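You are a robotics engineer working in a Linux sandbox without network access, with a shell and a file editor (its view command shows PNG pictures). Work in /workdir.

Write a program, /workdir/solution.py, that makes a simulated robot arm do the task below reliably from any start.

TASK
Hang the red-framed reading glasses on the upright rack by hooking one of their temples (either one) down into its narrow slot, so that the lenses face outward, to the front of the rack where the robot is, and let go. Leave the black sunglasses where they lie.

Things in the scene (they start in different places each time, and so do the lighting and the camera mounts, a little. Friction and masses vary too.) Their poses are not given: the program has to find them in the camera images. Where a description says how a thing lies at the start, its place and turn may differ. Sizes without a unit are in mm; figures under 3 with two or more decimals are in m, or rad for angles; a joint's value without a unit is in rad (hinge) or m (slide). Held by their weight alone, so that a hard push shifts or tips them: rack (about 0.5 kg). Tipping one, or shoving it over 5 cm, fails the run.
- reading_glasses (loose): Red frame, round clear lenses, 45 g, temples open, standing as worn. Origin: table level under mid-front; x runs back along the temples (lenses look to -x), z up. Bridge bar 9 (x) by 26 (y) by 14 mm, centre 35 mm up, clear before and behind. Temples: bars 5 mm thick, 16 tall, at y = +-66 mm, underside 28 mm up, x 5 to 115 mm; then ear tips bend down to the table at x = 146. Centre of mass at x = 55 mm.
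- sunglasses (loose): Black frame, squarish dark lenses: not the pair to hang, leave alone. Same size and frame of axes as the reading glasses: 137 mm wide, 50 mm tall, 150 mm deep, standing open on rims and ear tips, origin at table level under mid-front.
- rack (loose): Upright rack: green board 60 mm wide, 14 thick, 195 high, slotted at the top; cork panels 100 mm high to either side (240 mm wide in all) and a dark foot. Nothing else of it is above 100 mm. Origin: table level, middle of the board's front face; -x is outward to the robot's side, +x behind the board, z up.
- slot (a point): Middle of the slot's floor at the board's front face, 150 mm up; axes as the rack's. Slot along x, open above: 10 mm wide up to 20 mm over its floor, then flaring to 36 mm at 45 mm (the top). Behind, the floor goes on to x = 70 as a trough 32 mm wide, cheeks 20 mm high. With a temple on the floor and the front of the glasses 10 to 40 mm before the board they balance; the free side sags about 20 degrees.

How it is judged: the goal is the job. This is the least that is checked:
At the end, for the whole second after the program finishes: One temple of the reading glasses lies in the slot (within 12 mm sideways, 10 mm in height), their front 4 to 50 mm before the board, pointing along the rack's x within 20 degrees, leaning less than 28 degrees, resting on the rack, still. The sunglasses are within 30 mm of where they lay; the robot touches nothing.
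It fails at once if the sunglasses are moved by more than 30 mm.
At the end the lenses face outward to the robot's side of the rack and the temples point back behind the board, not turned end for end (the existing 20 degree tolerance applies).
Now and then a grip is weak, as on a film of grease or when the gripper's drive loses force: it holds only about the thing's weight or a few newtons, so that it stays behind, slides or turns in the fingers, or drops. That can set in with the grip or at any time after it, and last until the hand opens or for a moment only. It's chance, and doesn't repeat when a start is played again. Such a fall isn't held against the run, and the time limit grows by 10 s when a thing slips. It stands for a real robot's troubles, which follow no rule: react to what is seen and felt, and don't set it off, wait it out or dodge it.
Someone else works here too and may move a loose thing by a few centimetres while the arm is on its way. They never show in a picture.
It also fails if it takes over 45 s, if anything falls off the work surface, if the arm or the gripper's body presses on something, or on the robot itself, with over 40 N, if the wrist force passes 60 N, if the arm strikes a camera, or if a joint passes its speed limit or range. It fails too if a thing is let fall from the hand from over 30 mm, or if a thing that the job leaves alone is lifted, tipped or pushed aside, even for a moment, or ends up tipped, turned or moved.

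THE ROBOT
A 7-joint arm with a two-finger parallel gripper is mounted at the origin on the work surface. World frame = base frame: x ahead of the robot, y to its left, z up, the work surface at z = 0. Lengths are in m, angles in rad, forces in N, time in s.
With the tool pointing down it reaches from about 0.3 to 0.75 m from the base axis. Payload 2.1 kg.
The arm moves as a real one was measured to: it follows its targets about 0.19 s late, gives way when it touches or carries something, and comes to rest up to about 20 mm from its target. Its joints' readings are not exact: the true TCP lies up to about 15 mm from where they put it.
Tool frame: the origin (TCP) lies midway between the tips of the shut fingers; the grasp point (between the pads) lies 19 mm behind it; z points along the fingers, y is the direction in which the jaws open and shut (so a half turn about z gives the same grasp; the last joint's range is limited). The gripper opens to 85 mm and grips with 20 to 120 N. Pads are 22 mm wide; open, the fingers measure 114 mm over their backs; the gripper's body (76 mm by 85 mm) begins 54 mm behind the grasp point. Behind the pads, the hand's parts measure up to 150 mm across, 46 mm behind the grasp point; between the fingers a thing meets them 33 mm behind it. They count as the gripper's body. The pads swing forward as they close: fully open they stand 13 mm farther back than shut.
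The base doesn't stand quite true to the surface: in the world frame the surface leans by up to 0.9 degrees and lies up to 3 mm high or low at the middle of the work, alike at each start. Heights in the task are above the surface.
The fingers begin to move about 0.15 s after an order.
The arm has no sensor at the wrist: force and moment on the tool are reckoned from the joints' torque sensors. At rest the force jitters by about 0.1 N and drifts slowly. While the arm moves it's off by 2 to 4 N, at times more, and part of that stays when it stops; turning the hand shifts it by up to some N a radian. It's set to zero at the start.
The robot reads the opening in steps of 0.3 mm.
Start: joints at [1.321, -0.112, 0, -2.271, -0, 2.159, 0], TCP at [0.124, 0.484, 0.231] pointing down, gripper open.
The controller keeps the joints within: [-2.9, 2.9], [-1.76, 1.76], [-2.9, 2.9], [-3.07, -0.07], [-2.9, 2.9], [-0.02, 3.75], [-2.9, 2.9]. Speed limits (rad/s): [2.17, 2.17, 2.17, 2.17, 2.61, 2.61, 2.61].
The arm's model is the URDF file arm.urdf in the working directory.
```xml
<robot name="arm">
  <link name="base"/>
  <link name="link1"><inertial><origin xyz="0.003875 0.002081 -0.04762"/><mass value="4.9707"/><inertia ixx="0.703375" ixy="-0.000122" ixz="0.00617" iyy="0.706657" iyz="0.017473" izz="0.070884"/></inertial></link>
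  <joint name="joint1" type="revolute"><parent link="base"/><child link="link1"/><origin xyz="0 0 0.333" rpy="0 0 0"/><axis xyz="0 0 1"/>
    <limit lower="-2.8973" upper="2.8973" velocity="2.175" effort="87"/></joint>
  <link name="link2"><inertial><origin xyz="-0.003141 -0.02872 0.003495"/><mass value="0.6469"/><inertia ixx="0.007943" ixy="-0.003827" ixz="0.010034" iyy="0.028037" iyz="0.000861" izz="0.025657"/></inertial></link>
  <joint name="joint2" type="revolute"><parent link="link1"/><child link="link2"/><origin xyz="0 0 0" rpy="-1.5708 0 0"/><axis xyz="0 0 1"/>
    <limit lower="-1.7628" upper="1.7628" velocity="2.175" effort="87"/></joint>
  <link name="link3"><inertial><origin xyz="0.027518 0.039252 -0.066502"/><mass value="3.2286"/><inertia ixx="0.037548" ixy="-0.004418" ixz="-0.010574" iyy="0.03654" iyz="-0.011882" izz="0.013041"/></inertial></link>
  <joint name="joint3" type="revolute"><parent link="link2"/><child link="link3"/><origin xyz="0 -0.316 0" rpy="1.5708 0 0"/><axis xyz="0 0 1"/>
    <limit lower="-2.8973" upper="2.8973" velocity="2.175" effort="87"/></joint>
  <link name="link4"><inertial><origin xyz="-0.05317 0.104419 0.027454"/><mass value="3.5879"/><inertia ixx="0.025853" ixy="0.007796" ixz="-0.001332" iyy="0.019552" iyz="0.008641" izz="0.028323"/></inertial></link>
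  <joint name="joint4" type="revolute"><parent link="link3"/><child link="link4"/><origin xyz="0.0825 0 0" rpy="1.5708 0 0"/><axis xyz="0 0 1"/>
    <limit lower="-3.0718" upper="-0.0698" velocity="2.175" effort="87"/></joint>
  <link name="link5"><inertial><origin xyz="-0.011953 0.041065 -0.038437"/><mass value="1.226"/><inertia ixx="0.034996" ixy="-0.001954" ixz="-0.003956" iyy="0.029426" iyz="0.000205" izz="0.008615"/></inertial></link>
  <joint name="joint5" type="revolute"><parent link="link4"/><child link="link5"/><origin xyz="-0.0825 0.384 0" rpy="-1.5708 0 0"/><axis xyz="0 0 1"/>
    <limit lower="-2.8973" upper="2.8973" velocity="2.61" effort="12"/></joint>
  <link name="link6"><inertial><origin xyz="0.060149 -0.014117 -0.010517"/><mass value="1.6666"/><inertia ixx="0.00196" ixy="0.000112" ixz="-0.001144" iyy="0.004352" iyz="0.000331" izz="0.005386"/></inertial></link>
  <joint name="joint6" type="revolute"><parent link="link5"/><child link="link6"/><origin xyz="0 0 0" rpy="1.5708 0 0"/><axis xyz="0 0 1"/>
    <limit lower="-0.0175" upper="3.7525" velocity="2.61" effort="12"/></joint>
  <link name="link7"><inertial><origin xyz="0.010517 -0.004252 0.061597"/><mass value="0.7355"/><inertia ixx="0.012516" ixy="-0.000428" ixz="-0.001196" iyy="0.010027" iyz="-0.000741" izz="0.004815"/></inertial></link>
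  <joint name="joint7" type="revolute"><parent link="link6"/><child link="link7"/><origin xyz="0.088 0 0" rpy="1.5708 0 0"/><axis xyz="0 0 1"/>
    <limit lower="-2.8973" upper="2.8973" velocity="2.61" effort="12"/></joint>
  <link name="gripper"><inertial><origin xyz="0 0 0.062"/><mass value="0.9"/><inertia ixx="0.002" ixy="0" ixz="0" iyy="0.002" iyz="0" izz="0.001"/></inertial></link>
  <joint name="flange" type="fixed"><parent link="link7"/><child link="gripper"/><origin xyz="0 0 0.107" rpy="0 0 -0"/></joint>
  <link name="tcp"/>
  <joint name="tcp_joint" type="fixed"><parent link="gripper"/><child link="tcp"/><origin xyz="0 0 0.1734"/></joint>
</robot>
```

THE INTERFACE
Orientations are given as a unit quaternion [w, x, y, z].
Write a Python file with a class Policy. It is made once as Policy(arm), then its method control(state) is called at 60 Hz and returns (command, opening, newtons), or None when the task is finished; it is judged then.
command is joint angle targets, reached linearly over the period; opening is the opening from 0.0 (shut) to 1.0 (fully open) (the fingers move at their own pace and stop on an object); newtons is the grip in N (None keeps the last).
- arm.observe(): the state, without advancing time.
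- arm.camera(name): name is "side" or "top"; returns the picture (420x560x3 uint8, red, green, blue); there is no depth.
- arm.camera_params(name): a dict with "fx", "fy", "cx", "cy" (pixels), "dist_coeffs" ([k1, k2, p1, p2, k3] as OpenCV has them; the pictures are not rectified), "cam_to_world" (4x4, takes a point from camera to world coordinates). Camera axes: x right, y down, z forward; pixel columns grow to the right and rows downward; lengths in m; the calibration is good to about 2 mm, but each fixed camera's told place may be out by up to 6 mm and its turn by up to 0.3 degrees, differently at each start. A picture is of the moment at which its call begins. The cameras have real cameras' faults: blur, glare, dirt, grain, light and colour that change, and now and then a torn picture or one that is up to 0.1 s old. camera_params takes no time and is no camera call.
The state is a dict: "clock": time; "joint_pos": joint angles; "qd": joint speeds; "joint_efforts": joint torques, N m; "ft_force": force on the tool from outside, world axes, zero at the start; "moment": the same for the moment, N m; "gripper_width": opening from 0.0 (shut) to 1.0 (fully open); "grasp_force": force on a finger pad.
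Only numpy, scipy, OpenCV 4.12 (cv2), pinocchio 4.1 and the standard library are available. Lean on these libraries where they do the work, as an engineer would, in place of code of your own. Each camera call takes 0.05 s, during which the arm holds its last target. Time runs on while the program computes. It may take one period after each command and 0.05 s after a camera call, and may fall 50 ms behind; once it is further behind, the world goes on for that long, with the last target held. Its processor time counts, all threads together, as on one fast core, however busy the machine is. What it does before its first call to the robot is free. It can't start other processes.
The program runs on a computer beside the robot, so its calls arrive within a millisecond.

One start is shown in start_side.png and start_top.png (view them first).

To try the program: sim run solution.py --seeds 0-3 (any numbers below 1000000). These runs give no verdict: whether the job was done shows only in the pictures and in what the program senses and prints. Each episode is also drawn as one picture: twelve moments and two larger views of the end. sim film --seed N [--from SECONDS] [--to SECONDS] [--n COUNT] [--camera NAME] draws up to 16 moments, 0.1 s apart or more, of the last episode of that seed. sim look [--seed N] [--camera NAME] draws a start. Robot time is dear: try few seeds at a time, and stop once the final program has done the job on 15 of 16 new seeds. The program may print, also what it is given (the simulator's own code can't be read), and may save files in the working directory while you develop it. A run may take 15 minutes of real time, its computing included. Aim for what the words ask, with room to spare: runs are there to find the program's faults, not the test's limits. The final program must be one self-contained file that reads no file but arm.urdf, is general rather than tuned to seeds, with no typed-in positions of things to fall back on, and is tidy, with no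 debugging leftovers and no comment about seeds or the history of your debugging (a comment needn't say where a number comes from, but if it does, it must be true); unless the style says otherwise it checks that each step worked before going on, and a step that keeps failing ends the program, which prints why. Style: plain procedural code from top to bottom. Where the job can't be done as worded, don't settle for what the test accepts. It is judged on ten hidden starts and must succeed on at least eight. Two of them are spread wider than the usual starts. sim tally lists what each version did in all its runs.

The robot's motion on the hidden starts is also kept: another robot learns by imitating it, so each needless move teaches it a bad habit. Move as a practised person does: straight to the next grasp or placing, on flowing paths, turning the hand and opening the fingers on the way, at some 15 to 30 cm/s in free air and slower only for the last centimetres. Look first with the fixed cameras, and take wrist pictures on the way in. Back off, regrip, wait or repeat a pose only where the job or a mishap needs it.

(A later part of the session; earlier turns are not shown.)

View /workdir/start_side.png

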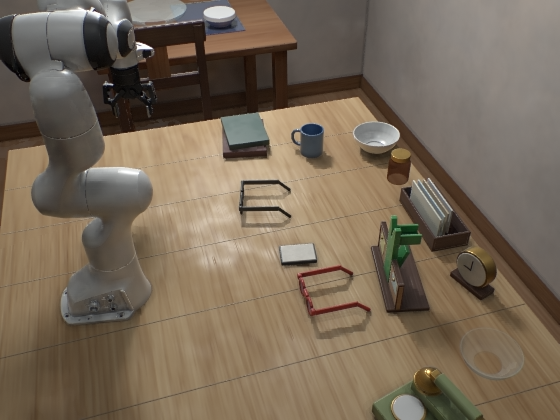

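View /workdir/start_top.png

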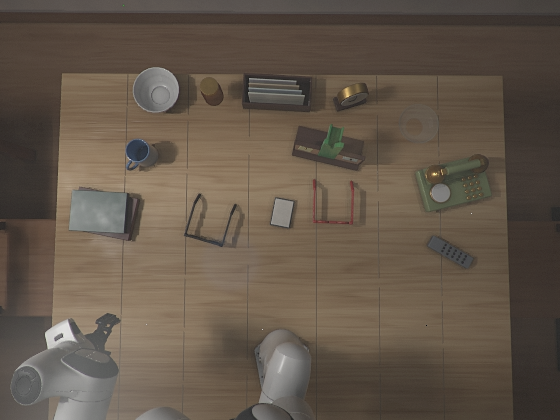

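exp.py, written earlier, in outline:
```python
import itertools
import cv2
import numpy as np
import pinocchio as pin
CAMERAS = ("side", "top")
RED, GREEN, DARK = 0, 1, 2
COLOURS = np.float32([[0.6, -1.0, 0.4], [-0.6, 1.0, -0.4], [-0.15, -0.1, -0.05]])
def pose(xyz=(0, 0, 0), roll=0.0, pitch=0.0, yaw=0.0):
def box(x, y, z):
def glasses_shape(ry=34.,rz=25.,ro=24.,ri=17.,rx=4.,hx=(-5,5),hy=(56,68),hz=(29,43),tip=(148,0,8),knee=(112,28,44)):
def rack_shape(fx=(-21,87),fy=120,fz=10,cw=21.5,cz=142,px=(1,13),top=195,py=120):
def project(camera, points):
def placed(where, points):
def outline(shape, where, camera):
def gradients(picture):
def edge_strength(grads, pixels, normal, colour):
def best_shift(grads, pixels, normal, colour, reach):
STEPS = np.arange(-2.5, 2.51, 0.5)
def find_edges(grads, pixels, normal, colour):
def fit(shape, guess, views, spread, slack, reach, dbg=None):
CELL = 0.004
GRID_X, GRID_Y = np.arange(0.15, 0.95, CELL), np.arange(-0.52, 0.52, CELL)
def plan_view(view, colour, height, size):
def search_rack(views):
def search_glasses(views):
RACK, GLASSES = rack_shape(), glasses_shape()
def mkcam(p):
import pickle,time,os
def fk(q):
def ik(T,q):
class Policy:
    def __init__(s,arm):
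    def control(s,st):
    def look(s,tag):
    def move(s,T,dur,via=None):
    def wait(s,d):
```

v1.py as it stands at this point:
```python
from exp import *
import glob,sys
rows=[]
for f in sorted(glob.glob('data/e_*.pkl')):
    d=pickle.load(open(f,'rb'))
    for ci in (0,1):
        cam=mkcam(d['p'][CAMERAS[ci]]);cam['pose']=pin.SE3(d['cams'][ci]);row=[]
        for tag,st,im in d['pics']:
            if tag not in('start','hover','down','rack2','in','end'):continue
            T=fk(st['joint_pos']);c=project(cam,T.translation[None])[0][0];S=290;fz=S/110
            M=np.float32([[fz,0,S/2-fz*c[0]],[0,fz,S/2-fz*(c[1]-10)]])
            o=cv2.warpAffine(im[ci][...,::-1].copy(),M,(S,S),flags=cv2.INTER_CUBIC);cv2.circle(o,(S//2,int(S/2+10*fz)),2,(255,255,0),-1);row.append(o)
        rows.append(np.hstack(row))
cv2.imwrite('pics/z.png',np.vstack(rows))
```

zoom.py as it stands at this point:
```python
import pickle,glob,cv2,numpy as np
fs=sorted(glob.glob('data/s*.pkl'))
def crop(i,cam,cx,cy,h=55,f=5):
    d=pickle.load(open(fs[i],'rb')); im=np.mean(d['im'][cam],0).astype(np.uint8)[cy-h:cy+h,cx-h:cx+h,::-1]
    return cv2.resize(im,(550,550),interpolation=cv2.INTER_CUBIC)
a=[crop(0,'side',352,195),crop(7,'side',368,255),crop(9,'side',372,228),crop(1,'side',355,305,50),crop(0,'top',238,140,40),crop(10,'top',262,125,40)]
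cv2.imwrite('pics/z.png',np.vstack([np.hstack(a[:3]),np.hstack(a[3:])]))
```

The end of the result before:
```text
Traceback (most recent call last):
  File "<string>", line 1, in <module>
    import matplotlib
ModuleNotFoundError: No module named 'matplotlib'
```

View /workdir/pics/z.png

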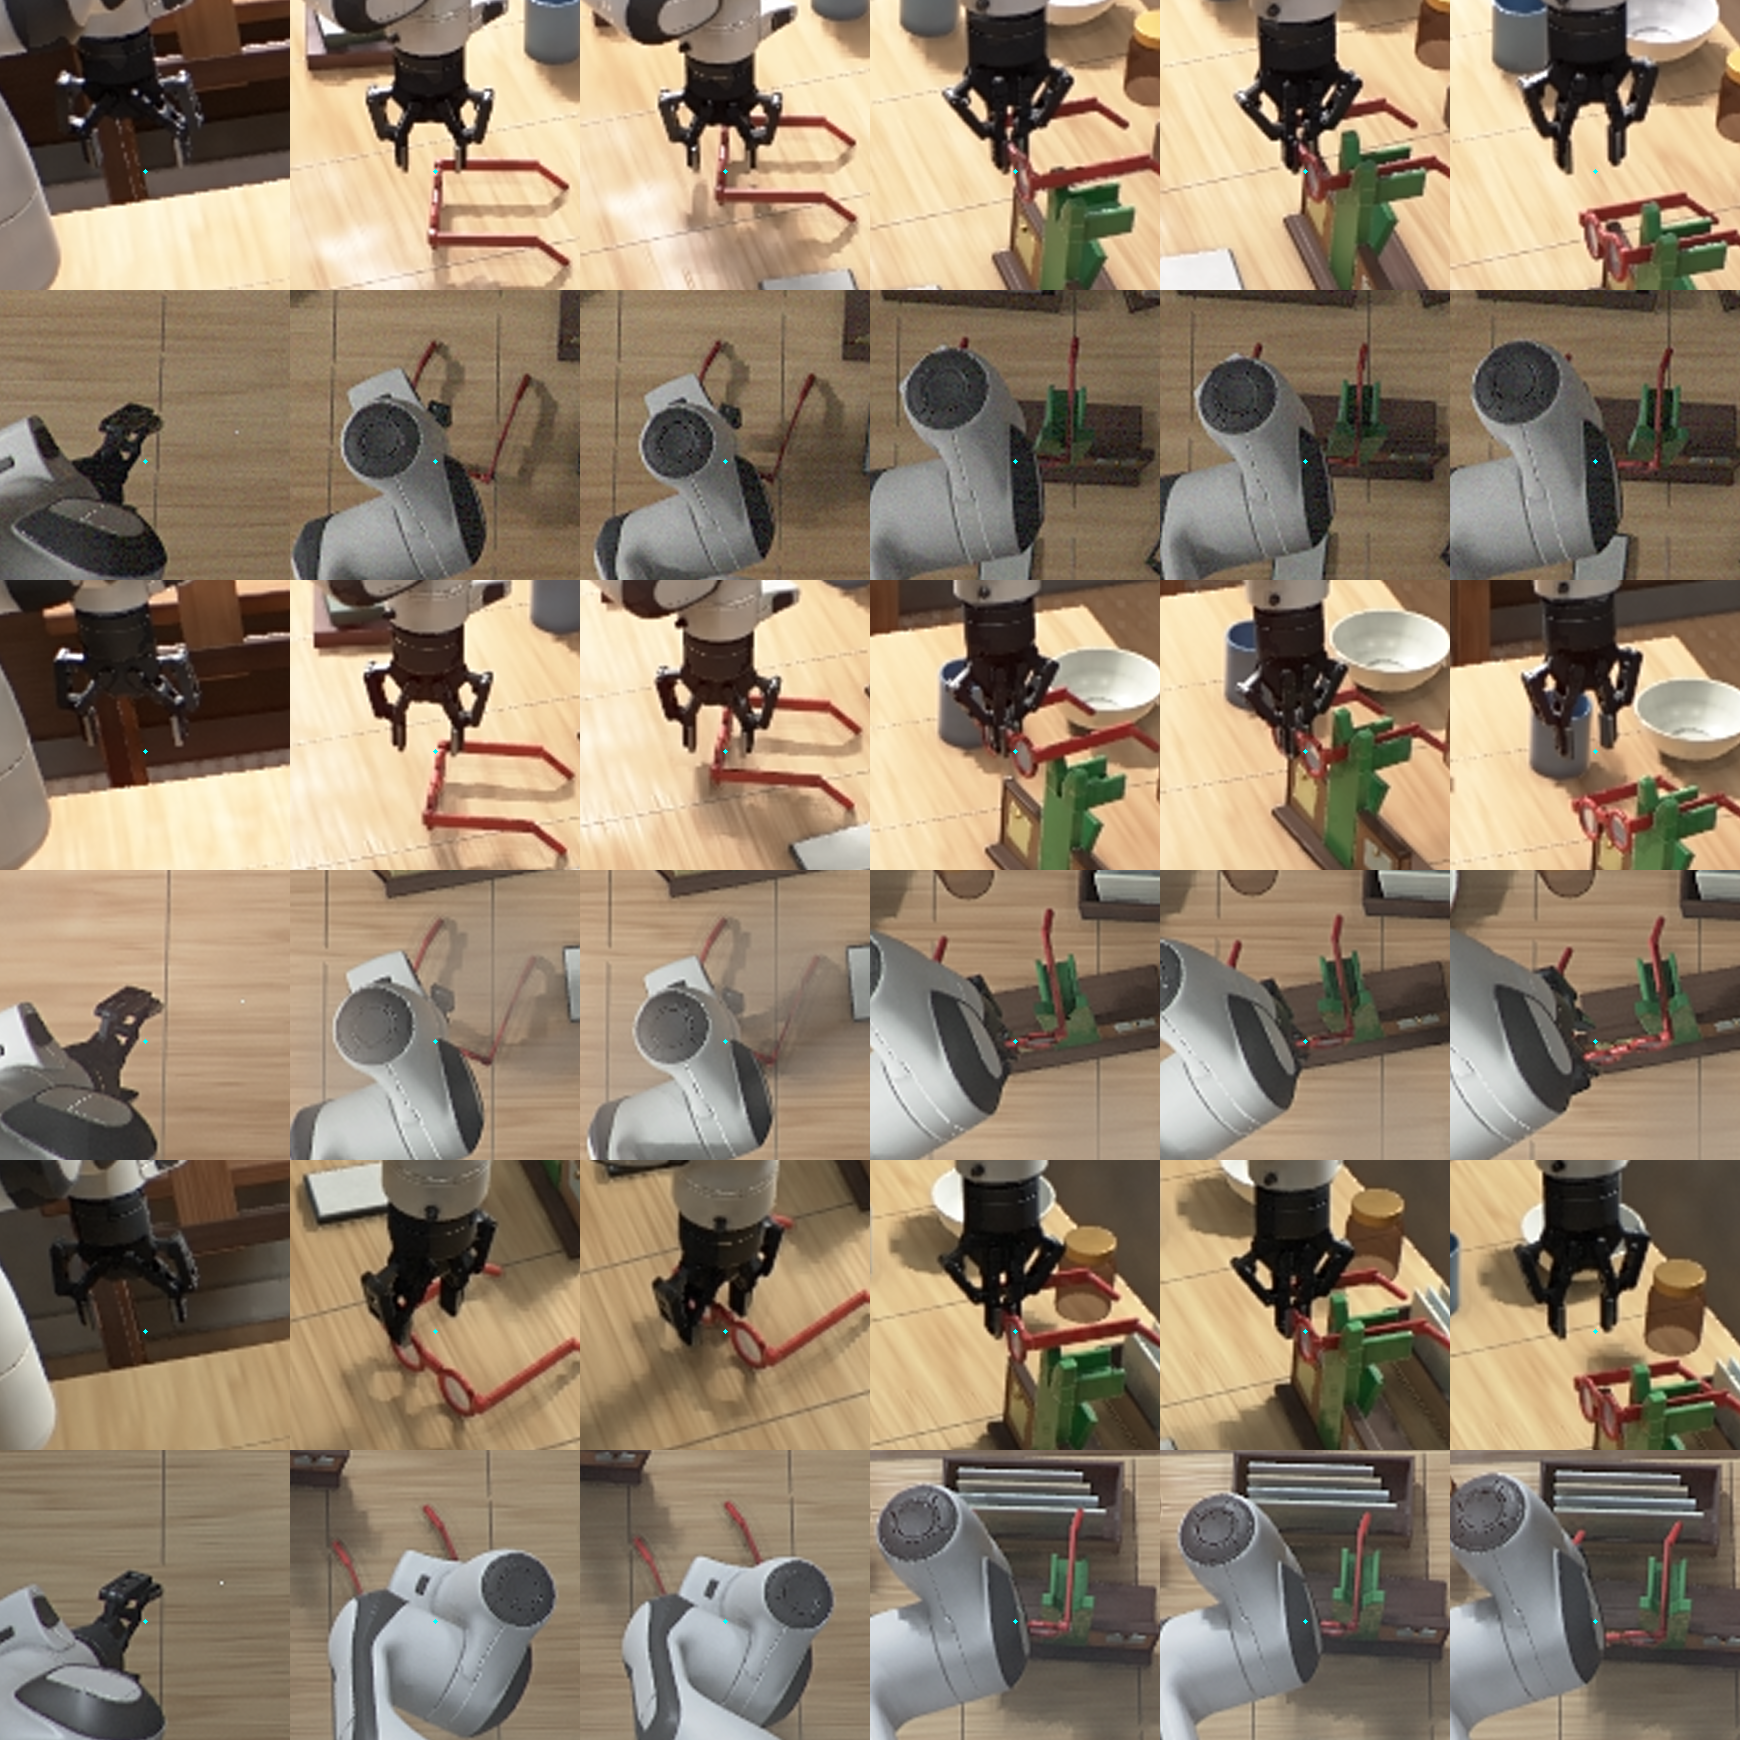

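```bash
cd /workdir; cat > plot.py <<'E'
import cv2,numpy as np
def plot(t,Y,title,W=1500,H=220,lim=None):
    Y=np.array(Y).reshape(len(t),-1);im=np.full((H,W,3),255,np.uint8);lo,hi=lim or (Y.min(),Y.max())
    cols=[(0,0,255),(0,160,0),(255,0,0),(0,0,0),(0,180,220),(200,0,200),(200,200,0)]
    X=(np.array(t)/t[-1]*(W-1));f=lambda y:H-5-(y-lo)/(hi-lo+1e-9)*(H-10)
    for s in range(int(t[-1])+1): x=int(s/t[-1]*(W-1));cv2.line(im,(x,0),(x,H),(225,)*3);cv2.putText(im,str(s),(x,H-3),0,.4,(90,)*3)
    cv2.line(im,(0,int(f(0))),(W,int(f(0))),(150,)*3)
    for k in range(Y.shape[1]): cv2.polylines(im,[np.int32(np.c_[X,f(Y[:,k])])],False,cols[k],1,cv2.LINE_AA)
    cv2.putText(im,f'{title} [{lo:.3g},{hi:.3g}]',(5,15),0,.5,(0,0,0));return im
E
cat > v2.py <<'E'
from exp import *
from plot import plot
import glob
ims=[]
for f in sorted(glob.glob('data/e_*.pkl'))[1:]:
    L=pickle.load(open(f,'rb'))['log'];t=np.array([l[0]['clock'] for l in L]);q=np.array([l[0]['joint_pos'] for l in L]);r=np.array([l[1] for l in L]);c=np.array([l[2] for l in L])
    dl=lambda a:np.array([np.interp(t-.19,t,a[:,k]) for k in range(7)]).T
    P=lambda a:np.array([fk(x).translation for x in a])*1e3
    ims+=[plot(t,(q-dl(c))*1e3,'q-cmd delayed mrad',lim=(-30,30)),plot(t,P(q)-P(dl(r)),'tcp-ref mm',lim=(-12,12)),plot(t,[l[0]['qd'] for l in L],'qd'),plot(t,[l[0]['ft_force'] for l in L],'F')]
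cv2.imwrite('pics/z.png',np.vstack(ims))
for l in L[::2]:
    if 6.5<l[0]['clock']<8: print(round(l[0]['clock'],2),round(l[0]['gripper_width']*85,1),round(l[0]['grasp_force'],1),end=' | ')
E
python3 v2.py
```

View /workdir/pics/z.png

```text
6.52 45.2 0.0 | 6.55 40.4 0.0 | 6.58 35.3 0.0 | 6.62 30.5 0.0 | 6.65 25.4 0.0 | 6.68 20.3 0.0 | 6.72 15.5 0.0 | 6.75 10.4 0.0 | 6.78 8.1 39.2 | 6.82 8.1 39.2 | 6.85 8.1 39.2 | 6.88 8.1 39.2 | 6.92 8.1 39.2 | 6.95 8.1 39.2 | 6.98 8.1 39.2 | 7.02 8.1 39.3 | 7.05 8.1 39.3 | 7.08 8.1 39.3 | 7.12 8.1 39.3 | 7.15 8.1 39.3 | 7.18 8.1 39.3 | 7.22 8.1 39.3 | 7.25 8.1 39.3 | 7.28 8.1 39.3 | 7.32 8.1 39.3 | 7.45 8.1 39.3 | 7.48 8.1 39.3 | 7.52 8.1 39.3 | 7.55 8.1 39.3 | 7.58 8.1 39.3 | 7.62 8.1 39.3 | 7.65 8.1 39.3 | 7.68 8.1 39.3 | 7.72 8.1 39.3 | 7.75 8.1 39.2 | 7.78 8.1 39.2 | 7.82 8.1 39.2 | 7.85 8.1 39.2 | 7.88 8.1 39.2 | 7.92 8.1 39.2 | 7.95 8.1 39.2 | 7.98 8.1 39.2 |
```

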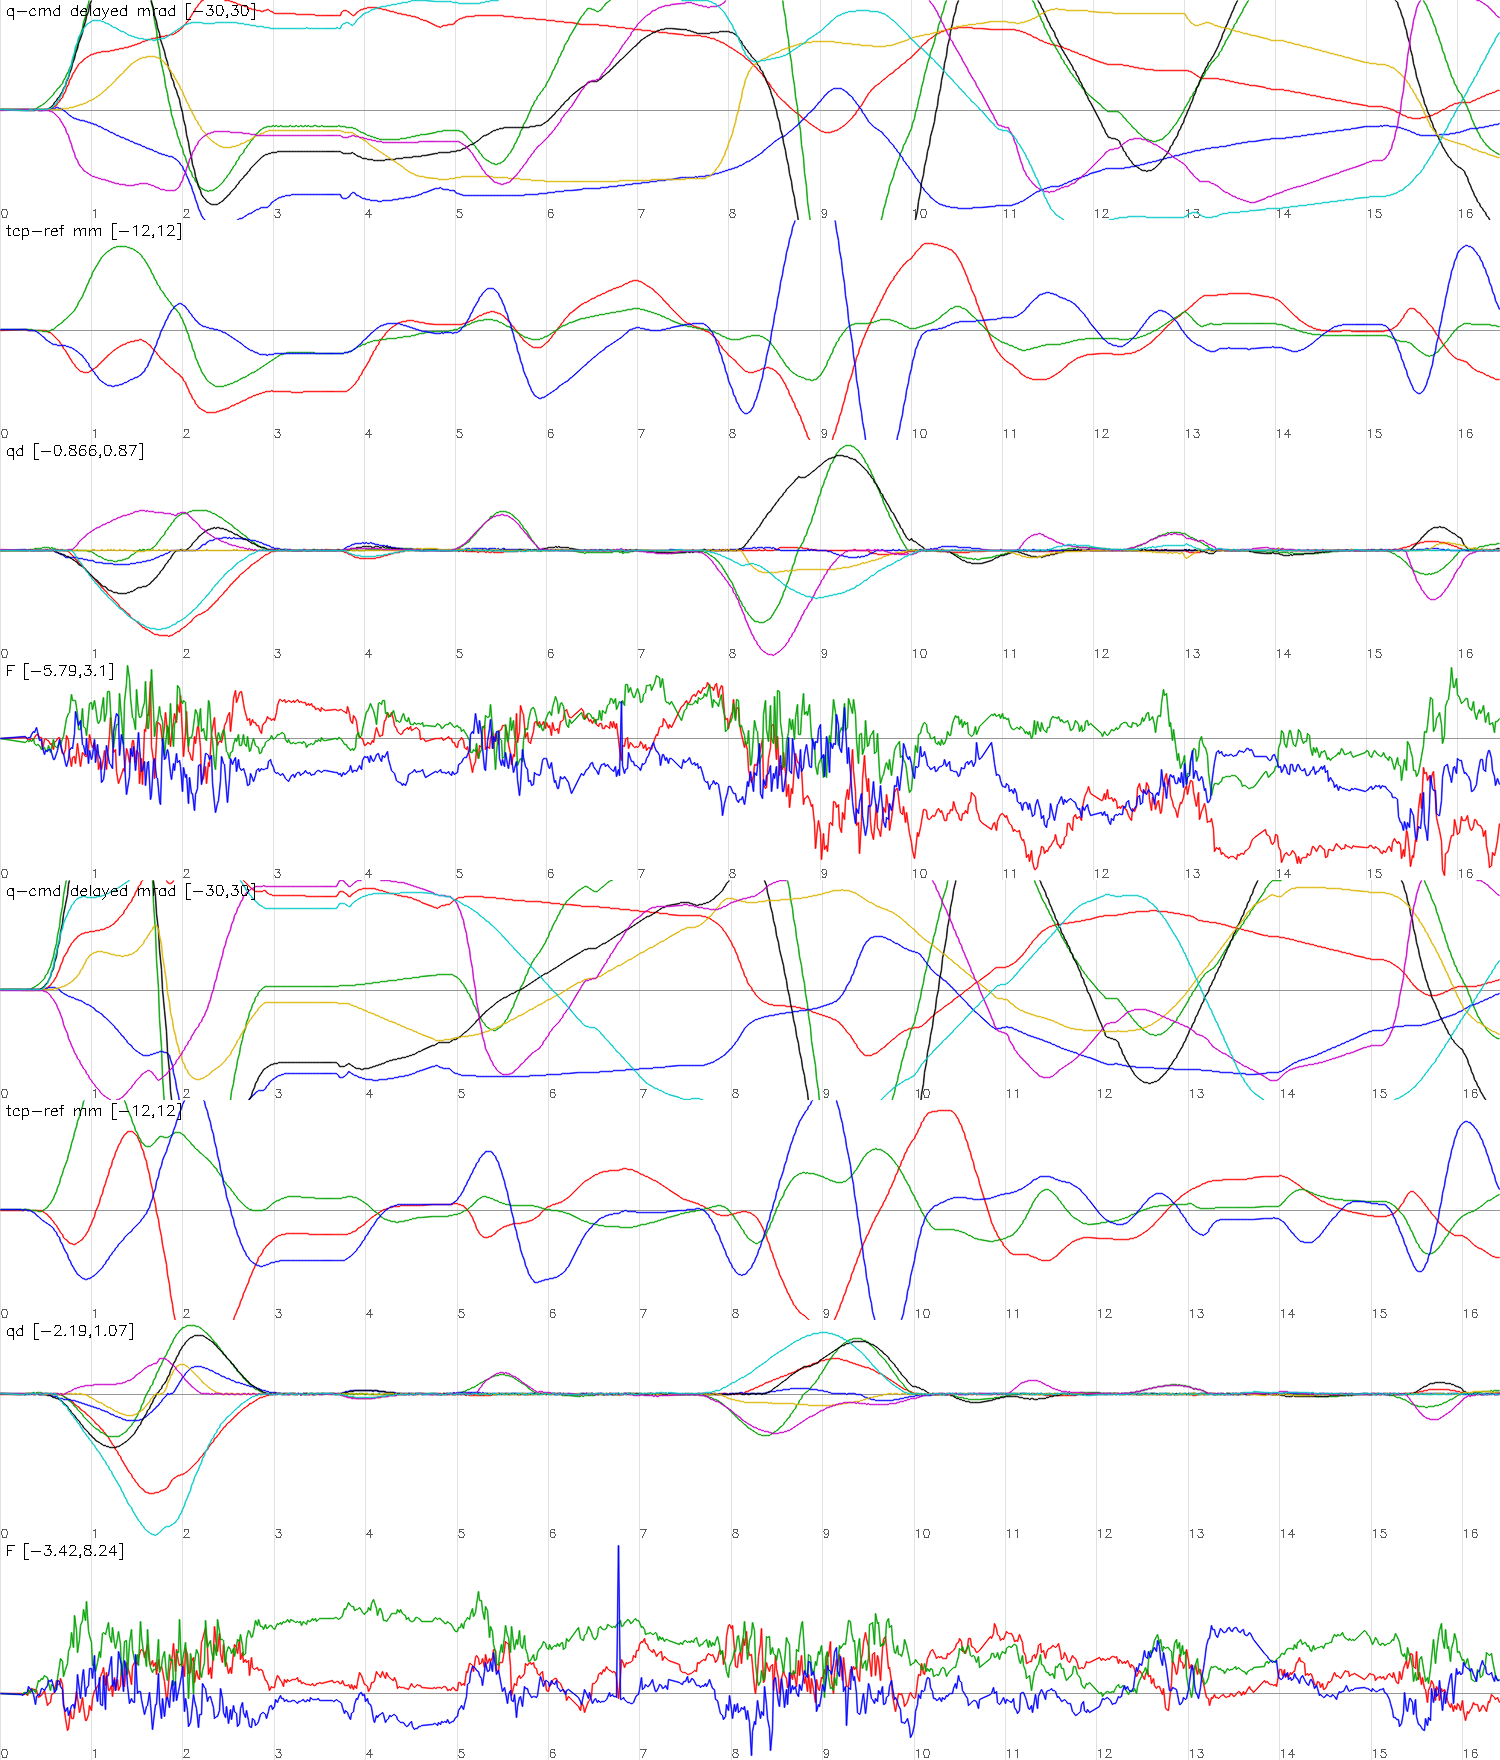

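```bash
cd /workdir; cat > id.py <<'E'
from exp import *
import glob
from scipy.signal import savgol_filter
from scipy.optimize import least_squares
np.set_printoptions(precision=2,suppress=True,linewidth=200)
D=[]
for f in sorted(glob.glob('data/e_*.pkl')):
    L=pickle.load(open(f,'rb'))['log'];t=np.array([l[0]['clock'] for l in L]);q=np.array([l[0]['joint_pos'] for l in L]);c=np.array([l[2] for l in L])
    T=np.arange(.4,t[-1],1/60);I=lambda a,d=0:np.array([np.interp(T-d,t,a[:,k]) for k in range(7)]).T
    Q=I(q);V=savgol_filter(Q,7,3,1,1/60,axis=0);A=savgol_filter(Q,11,3,2,1/60,axis=0)
    J=np.array([pin.computeFrameJacobian(MODEL,DATA,x,TCP,pin.LOCAL_WORLD_ALIGNED).copy() for x in Q])
    dyn=np.array([pin.rnea(MODEL,DATA,x,v,a)-0 for x,v,a in zip(Q,V,A)])-np.array([pin.computeGeneralizedGravity(MODEL,DATA,x).copy() for x in Q])
    D.append((Q,V,A,J,dyn,[I(c,d/60) for d in range(8)]))
Q,V,A,J,dyn=[np.concatenate([d[k] for d in D]) for k in range(5)]
mv=abs(V)>.03
for dly in (0,1,2,3,4):
  C=np.concatenate([d[5][dly] for d in D]);E=C-Q
  def res(p,full=False):
    kq,dq,fr,b,ar=p[:35].reshape(5,7);kx,kr,dx,dr,off=p[35:40]
    Jo=J.copy()
    z=np.cross(J[:,3:,:].transpose(0,2,1),J[:,3:,6][:,None,:]*(-off)).transpose(0,2,1);Jo[:,:3]+=z
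    w=np.einsum('nij,nj->ni',Jo,E)*np.repeat([kx,kr],3)-np.einsum('nij,nj->ni',Jo,V)*np.repeat([dx,dr],3)
    tau=kq*E-dq*V+np.einsum('nij,ni->nj',Jo,w)-dyn-ar*A-b
    if full:return tau
    return np.r_[(tau-fr*np.sign(V))[mv],(kq-[40,30,50,25,35,25,10])*.5]
  p0=np.r_[40,30,50,25,35,25,10,4,6,5,5,3,2,1,[.5]*7,[0]*7,[.1]*7,750,15,37,2,.17]
  s=least_squares(res,p0,loss='soft_l1',f_scale=.1);print(dly,s.cost,np.std(s.fun));print(s.x[:35].reshape(5,7),s.x[35:])
  if dly==2: tau=res(s.x,True)
from plot import plot
n=len(D[0][0]);cv2.imwrite('pics/z.png',np.vstack([plot(np.arange(2*n)/60,np.c_[tau[:2*n,k],np.clip(V[:2*n,k]*10,-1,1)],f'j{k+1}',lim=(-2,2),H=170) for k in range(7)]))
E
python3 id.py
```

View /workdir/pics/z.png

```text
0 53.98075822463433 0.3882506981225871
[[10.37  0.73 31.38  5.06 20.25  9.51  7.21]
 [ 2.55  0.04  7.09  2.46  3.34  1.63  1.41]
 [ 0.28  0.54  0.29  0.15  0.46  0.29  0.34]
 [-0.05 -0.81  0.27  0.62 -0.14  0.08  0.02]
 [ 0.13 -0.52  0.67  0.2   0.24  0.09  0.15]] [171.24   7.93  29.26   1.74   0.19]
1 50.63503954234836 0.33189951126219425
[[16.13  5.24 35.96  8.37 25.01 11.55  8.89]
 [ 3.55  1.24  7.32  3.26  3.81  1.79  1.6 ]
 [ 0.39  0.67  0.39  0.26  0.56  0.36  0.42]
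 [-0.08 -1.01  0.31  0.69 -0.17  0.09  0.03]
 [ 0.18 -0.37  0.6   0.26  0.23  0.09  0.15]] [197.34   9.62  30.23   1.96   0.18]
2 47.49121615316645 0.27764205175897405
[[21.78 10.74 40.27 11.78 29.26 13.95  9.79]
 [ 4.35  2.56  7.33  3.97  4.08  1.94  1.61]
 [ 0.5   0.81  0.5   0.38  0.66  0.43  0.47]
 [-0.1  -1.24  0.35  0.78 -0.19  0.1   0.03]
 [ 0.19 -0.21  0.5   0.28  0.21  0.08  0.13]] [227.83  11.31  31.09   2.12   0.18]
3 45.46072151022967 0.2318054758214485
[[26.97 17.77 42.62 14.63 32.93 16.61  9.94]
 [ 4.84  4.01  6.89  4.42  4.13  2.06  1.48]
 [ 0.6   0.96  0.57  0.49  0.74  0.51  0.5 ]
 [-0.12 -1.49  0.37  0.88 -0.22  0.1   0.03]
 [ 0.15 -0.08  0.38  0.25  0.15  0.07  0.1 ]] [261.03  12.92  31.63   2.2    0.17]
4 45.561410536619995 0.20415833982571546
[[31.39 26.95 42.98 17.49 34.71 19.12 10.02]
 [ 5.02  5.68  6.08  4.77  3.81  2.09  1.33]
 [ 0.69  1.11  0.61  0.6   0.79  0.58  0.52]
 [-0.14 -1.74  0.37  0.97 -0.23  0.1   0.03]
 [ 0.08  0.05  0.23  0.18  0.09  0.06  0.07]] [295.28  14.35  31.53   2.21   0.17]
```

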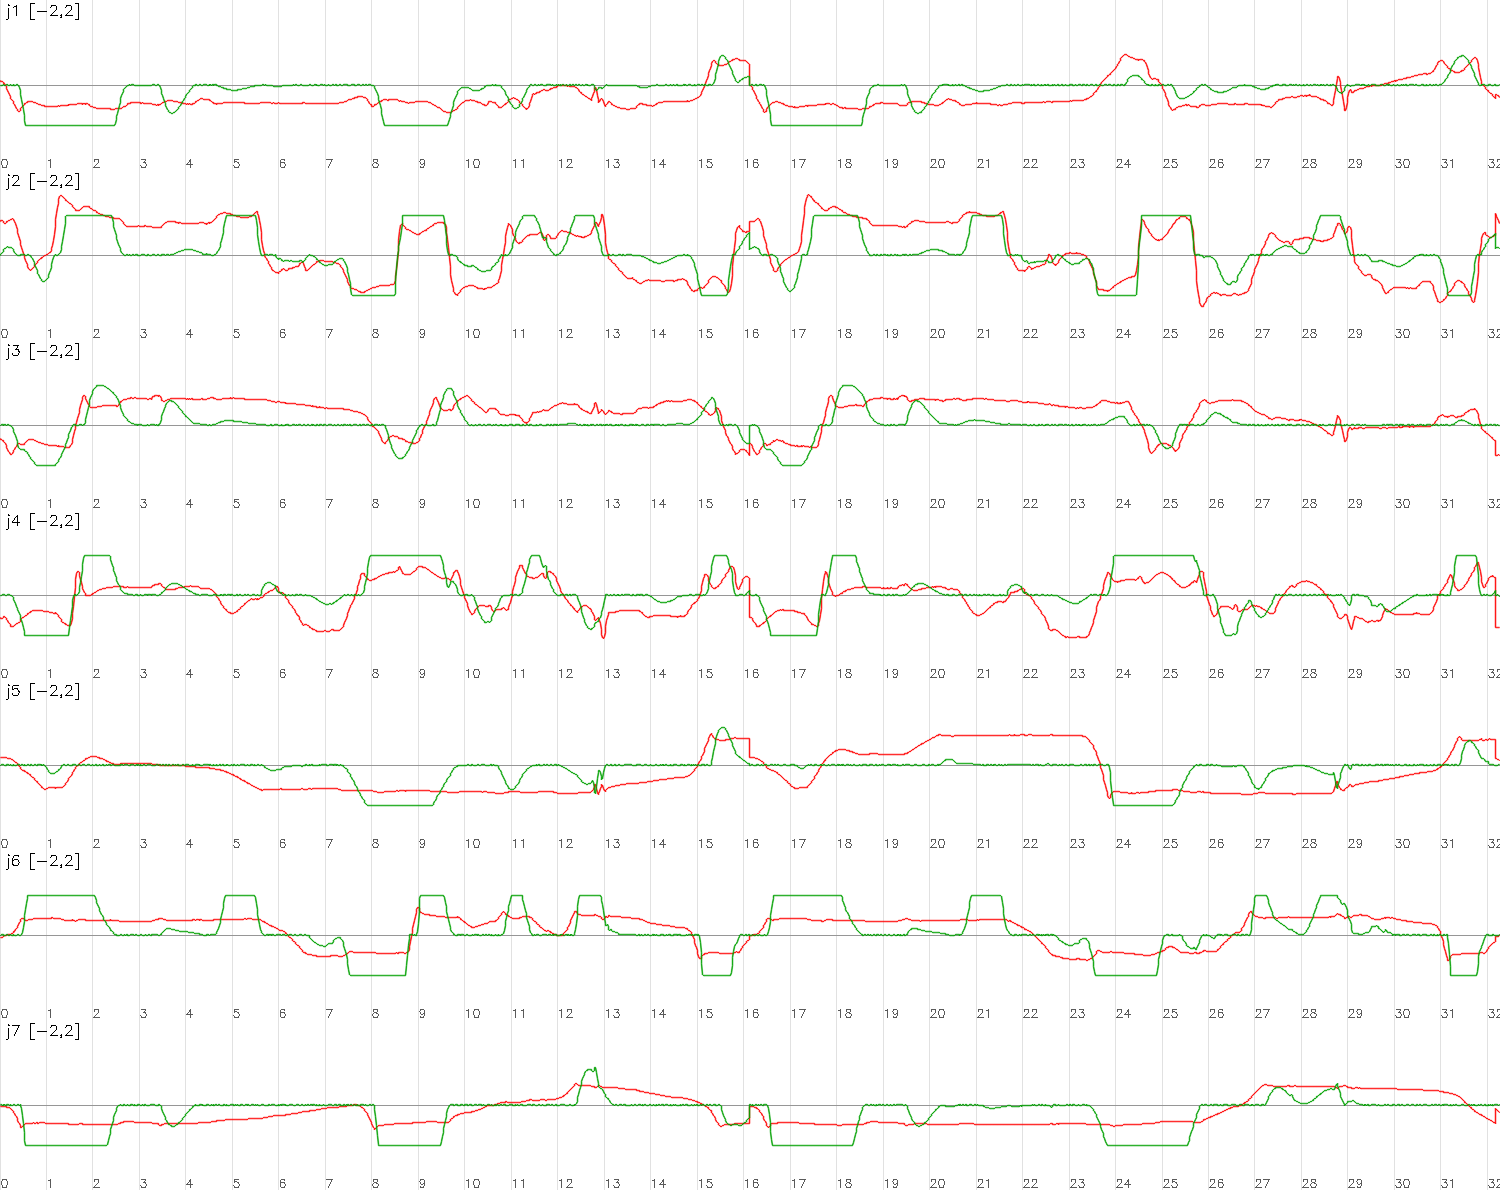

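```bash
cd /workdir; sed -i 's/(kq-\[40,30,50,25,35,25,10\])\*.5\]/(kq-[40,30,50,25,35,25,10])*20]/; s/for dly in (0,1,2,3,4)/for dly in (2,3,4,5,6)/; s/if dly==2/if dly==4/' id.py; python3 id.py
```

View /workdir/pics/z.png

```text
2 58.403952114266225 0.21117328447892064
[[40.   30.   50.   25.   35.   25.   10.  ]
 [ 7.82  6.85  8.73  7.29  4.97  3.57  1.63]
 [ 0.79  1.13  0.75  0.67  0.78  0.74  0.51]
 [-0.22 -1.57  0.39  0.77 -0.24  0.01  0.03]
 [ 0.41  0.37  0.53  0.52  0.26  0.2   0.14]] [246.77  13.37  31.31   2.53   0.16]
3 50.85514790570092 0.19384818634320744
[[40.   30.   50.   25.   35.   25.   10.  ]
 [ 7.09  6.64  7.88  6.9   4.42  3.19  1.48]
 [ 0.81  1.17  0.75  0.7   0.79  0.74  0.53]
 [-0.21 -1.71  0.4   0.86 -0.24  0.03  0.03]
 [ 0.28  0.26  0.4   0.38  0.17  0.15  0.1 ]] [276.93  14.4   32.     2.48   0.16]
4 47.67929818834914 0.18946900373673556
[[40.   30.   50.   25.   35.   25.   10.  ]
 [ 6.35  6.4   6.97  6.46  3.85  2.79  1.32]
 [ 0.83  1.19  0.74  0.75  0.8   0.74  0.54]
 [-0.19 -1.86  0.42  0.95 -0.24  0.05  0.03]
 [ 0.14  0.13  0.27  0.25  0.09  0.1   0.07]] [305.58  15.2   31.61   2.36   0.17]
5 50.18100856747992 0.19894024326904217
[[40.   30.   50.   25.   35.   25.   10.  ]
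 [ 5.63  6.2   5.96  5.93  3.25  2.39  1.16]
 [ 0.83  1.18  0.72  0.8   0.81  0.75  0.55]
 [-0.18 -1.95  0.46  1.02 -0.25  0.06  0.02]
 [-0.02 -0.02  0.11  0.12  0.01  0.06  0.05]] [326.52  16.    29.38   2.23   0.17]
6 57.48356021502945 0.21897812819961943
[[40.   30.   50.   25.   35.   25.   10.  ]
 [ 4.89  5.95  4.77  5.42  2.63  1.99  1.  ]
 [ 0.82  1.14  0.68  0.81  0.81  0.75  0.55]
 [-0.17 -1.97  0.51  1.03 -0.25  0.06  0.02]
 [-0.21 -0.2  -0.07 -0.01 -0.05  0.03  0.02]] [332.23  16.46  25.17   2.03   0.17]
```

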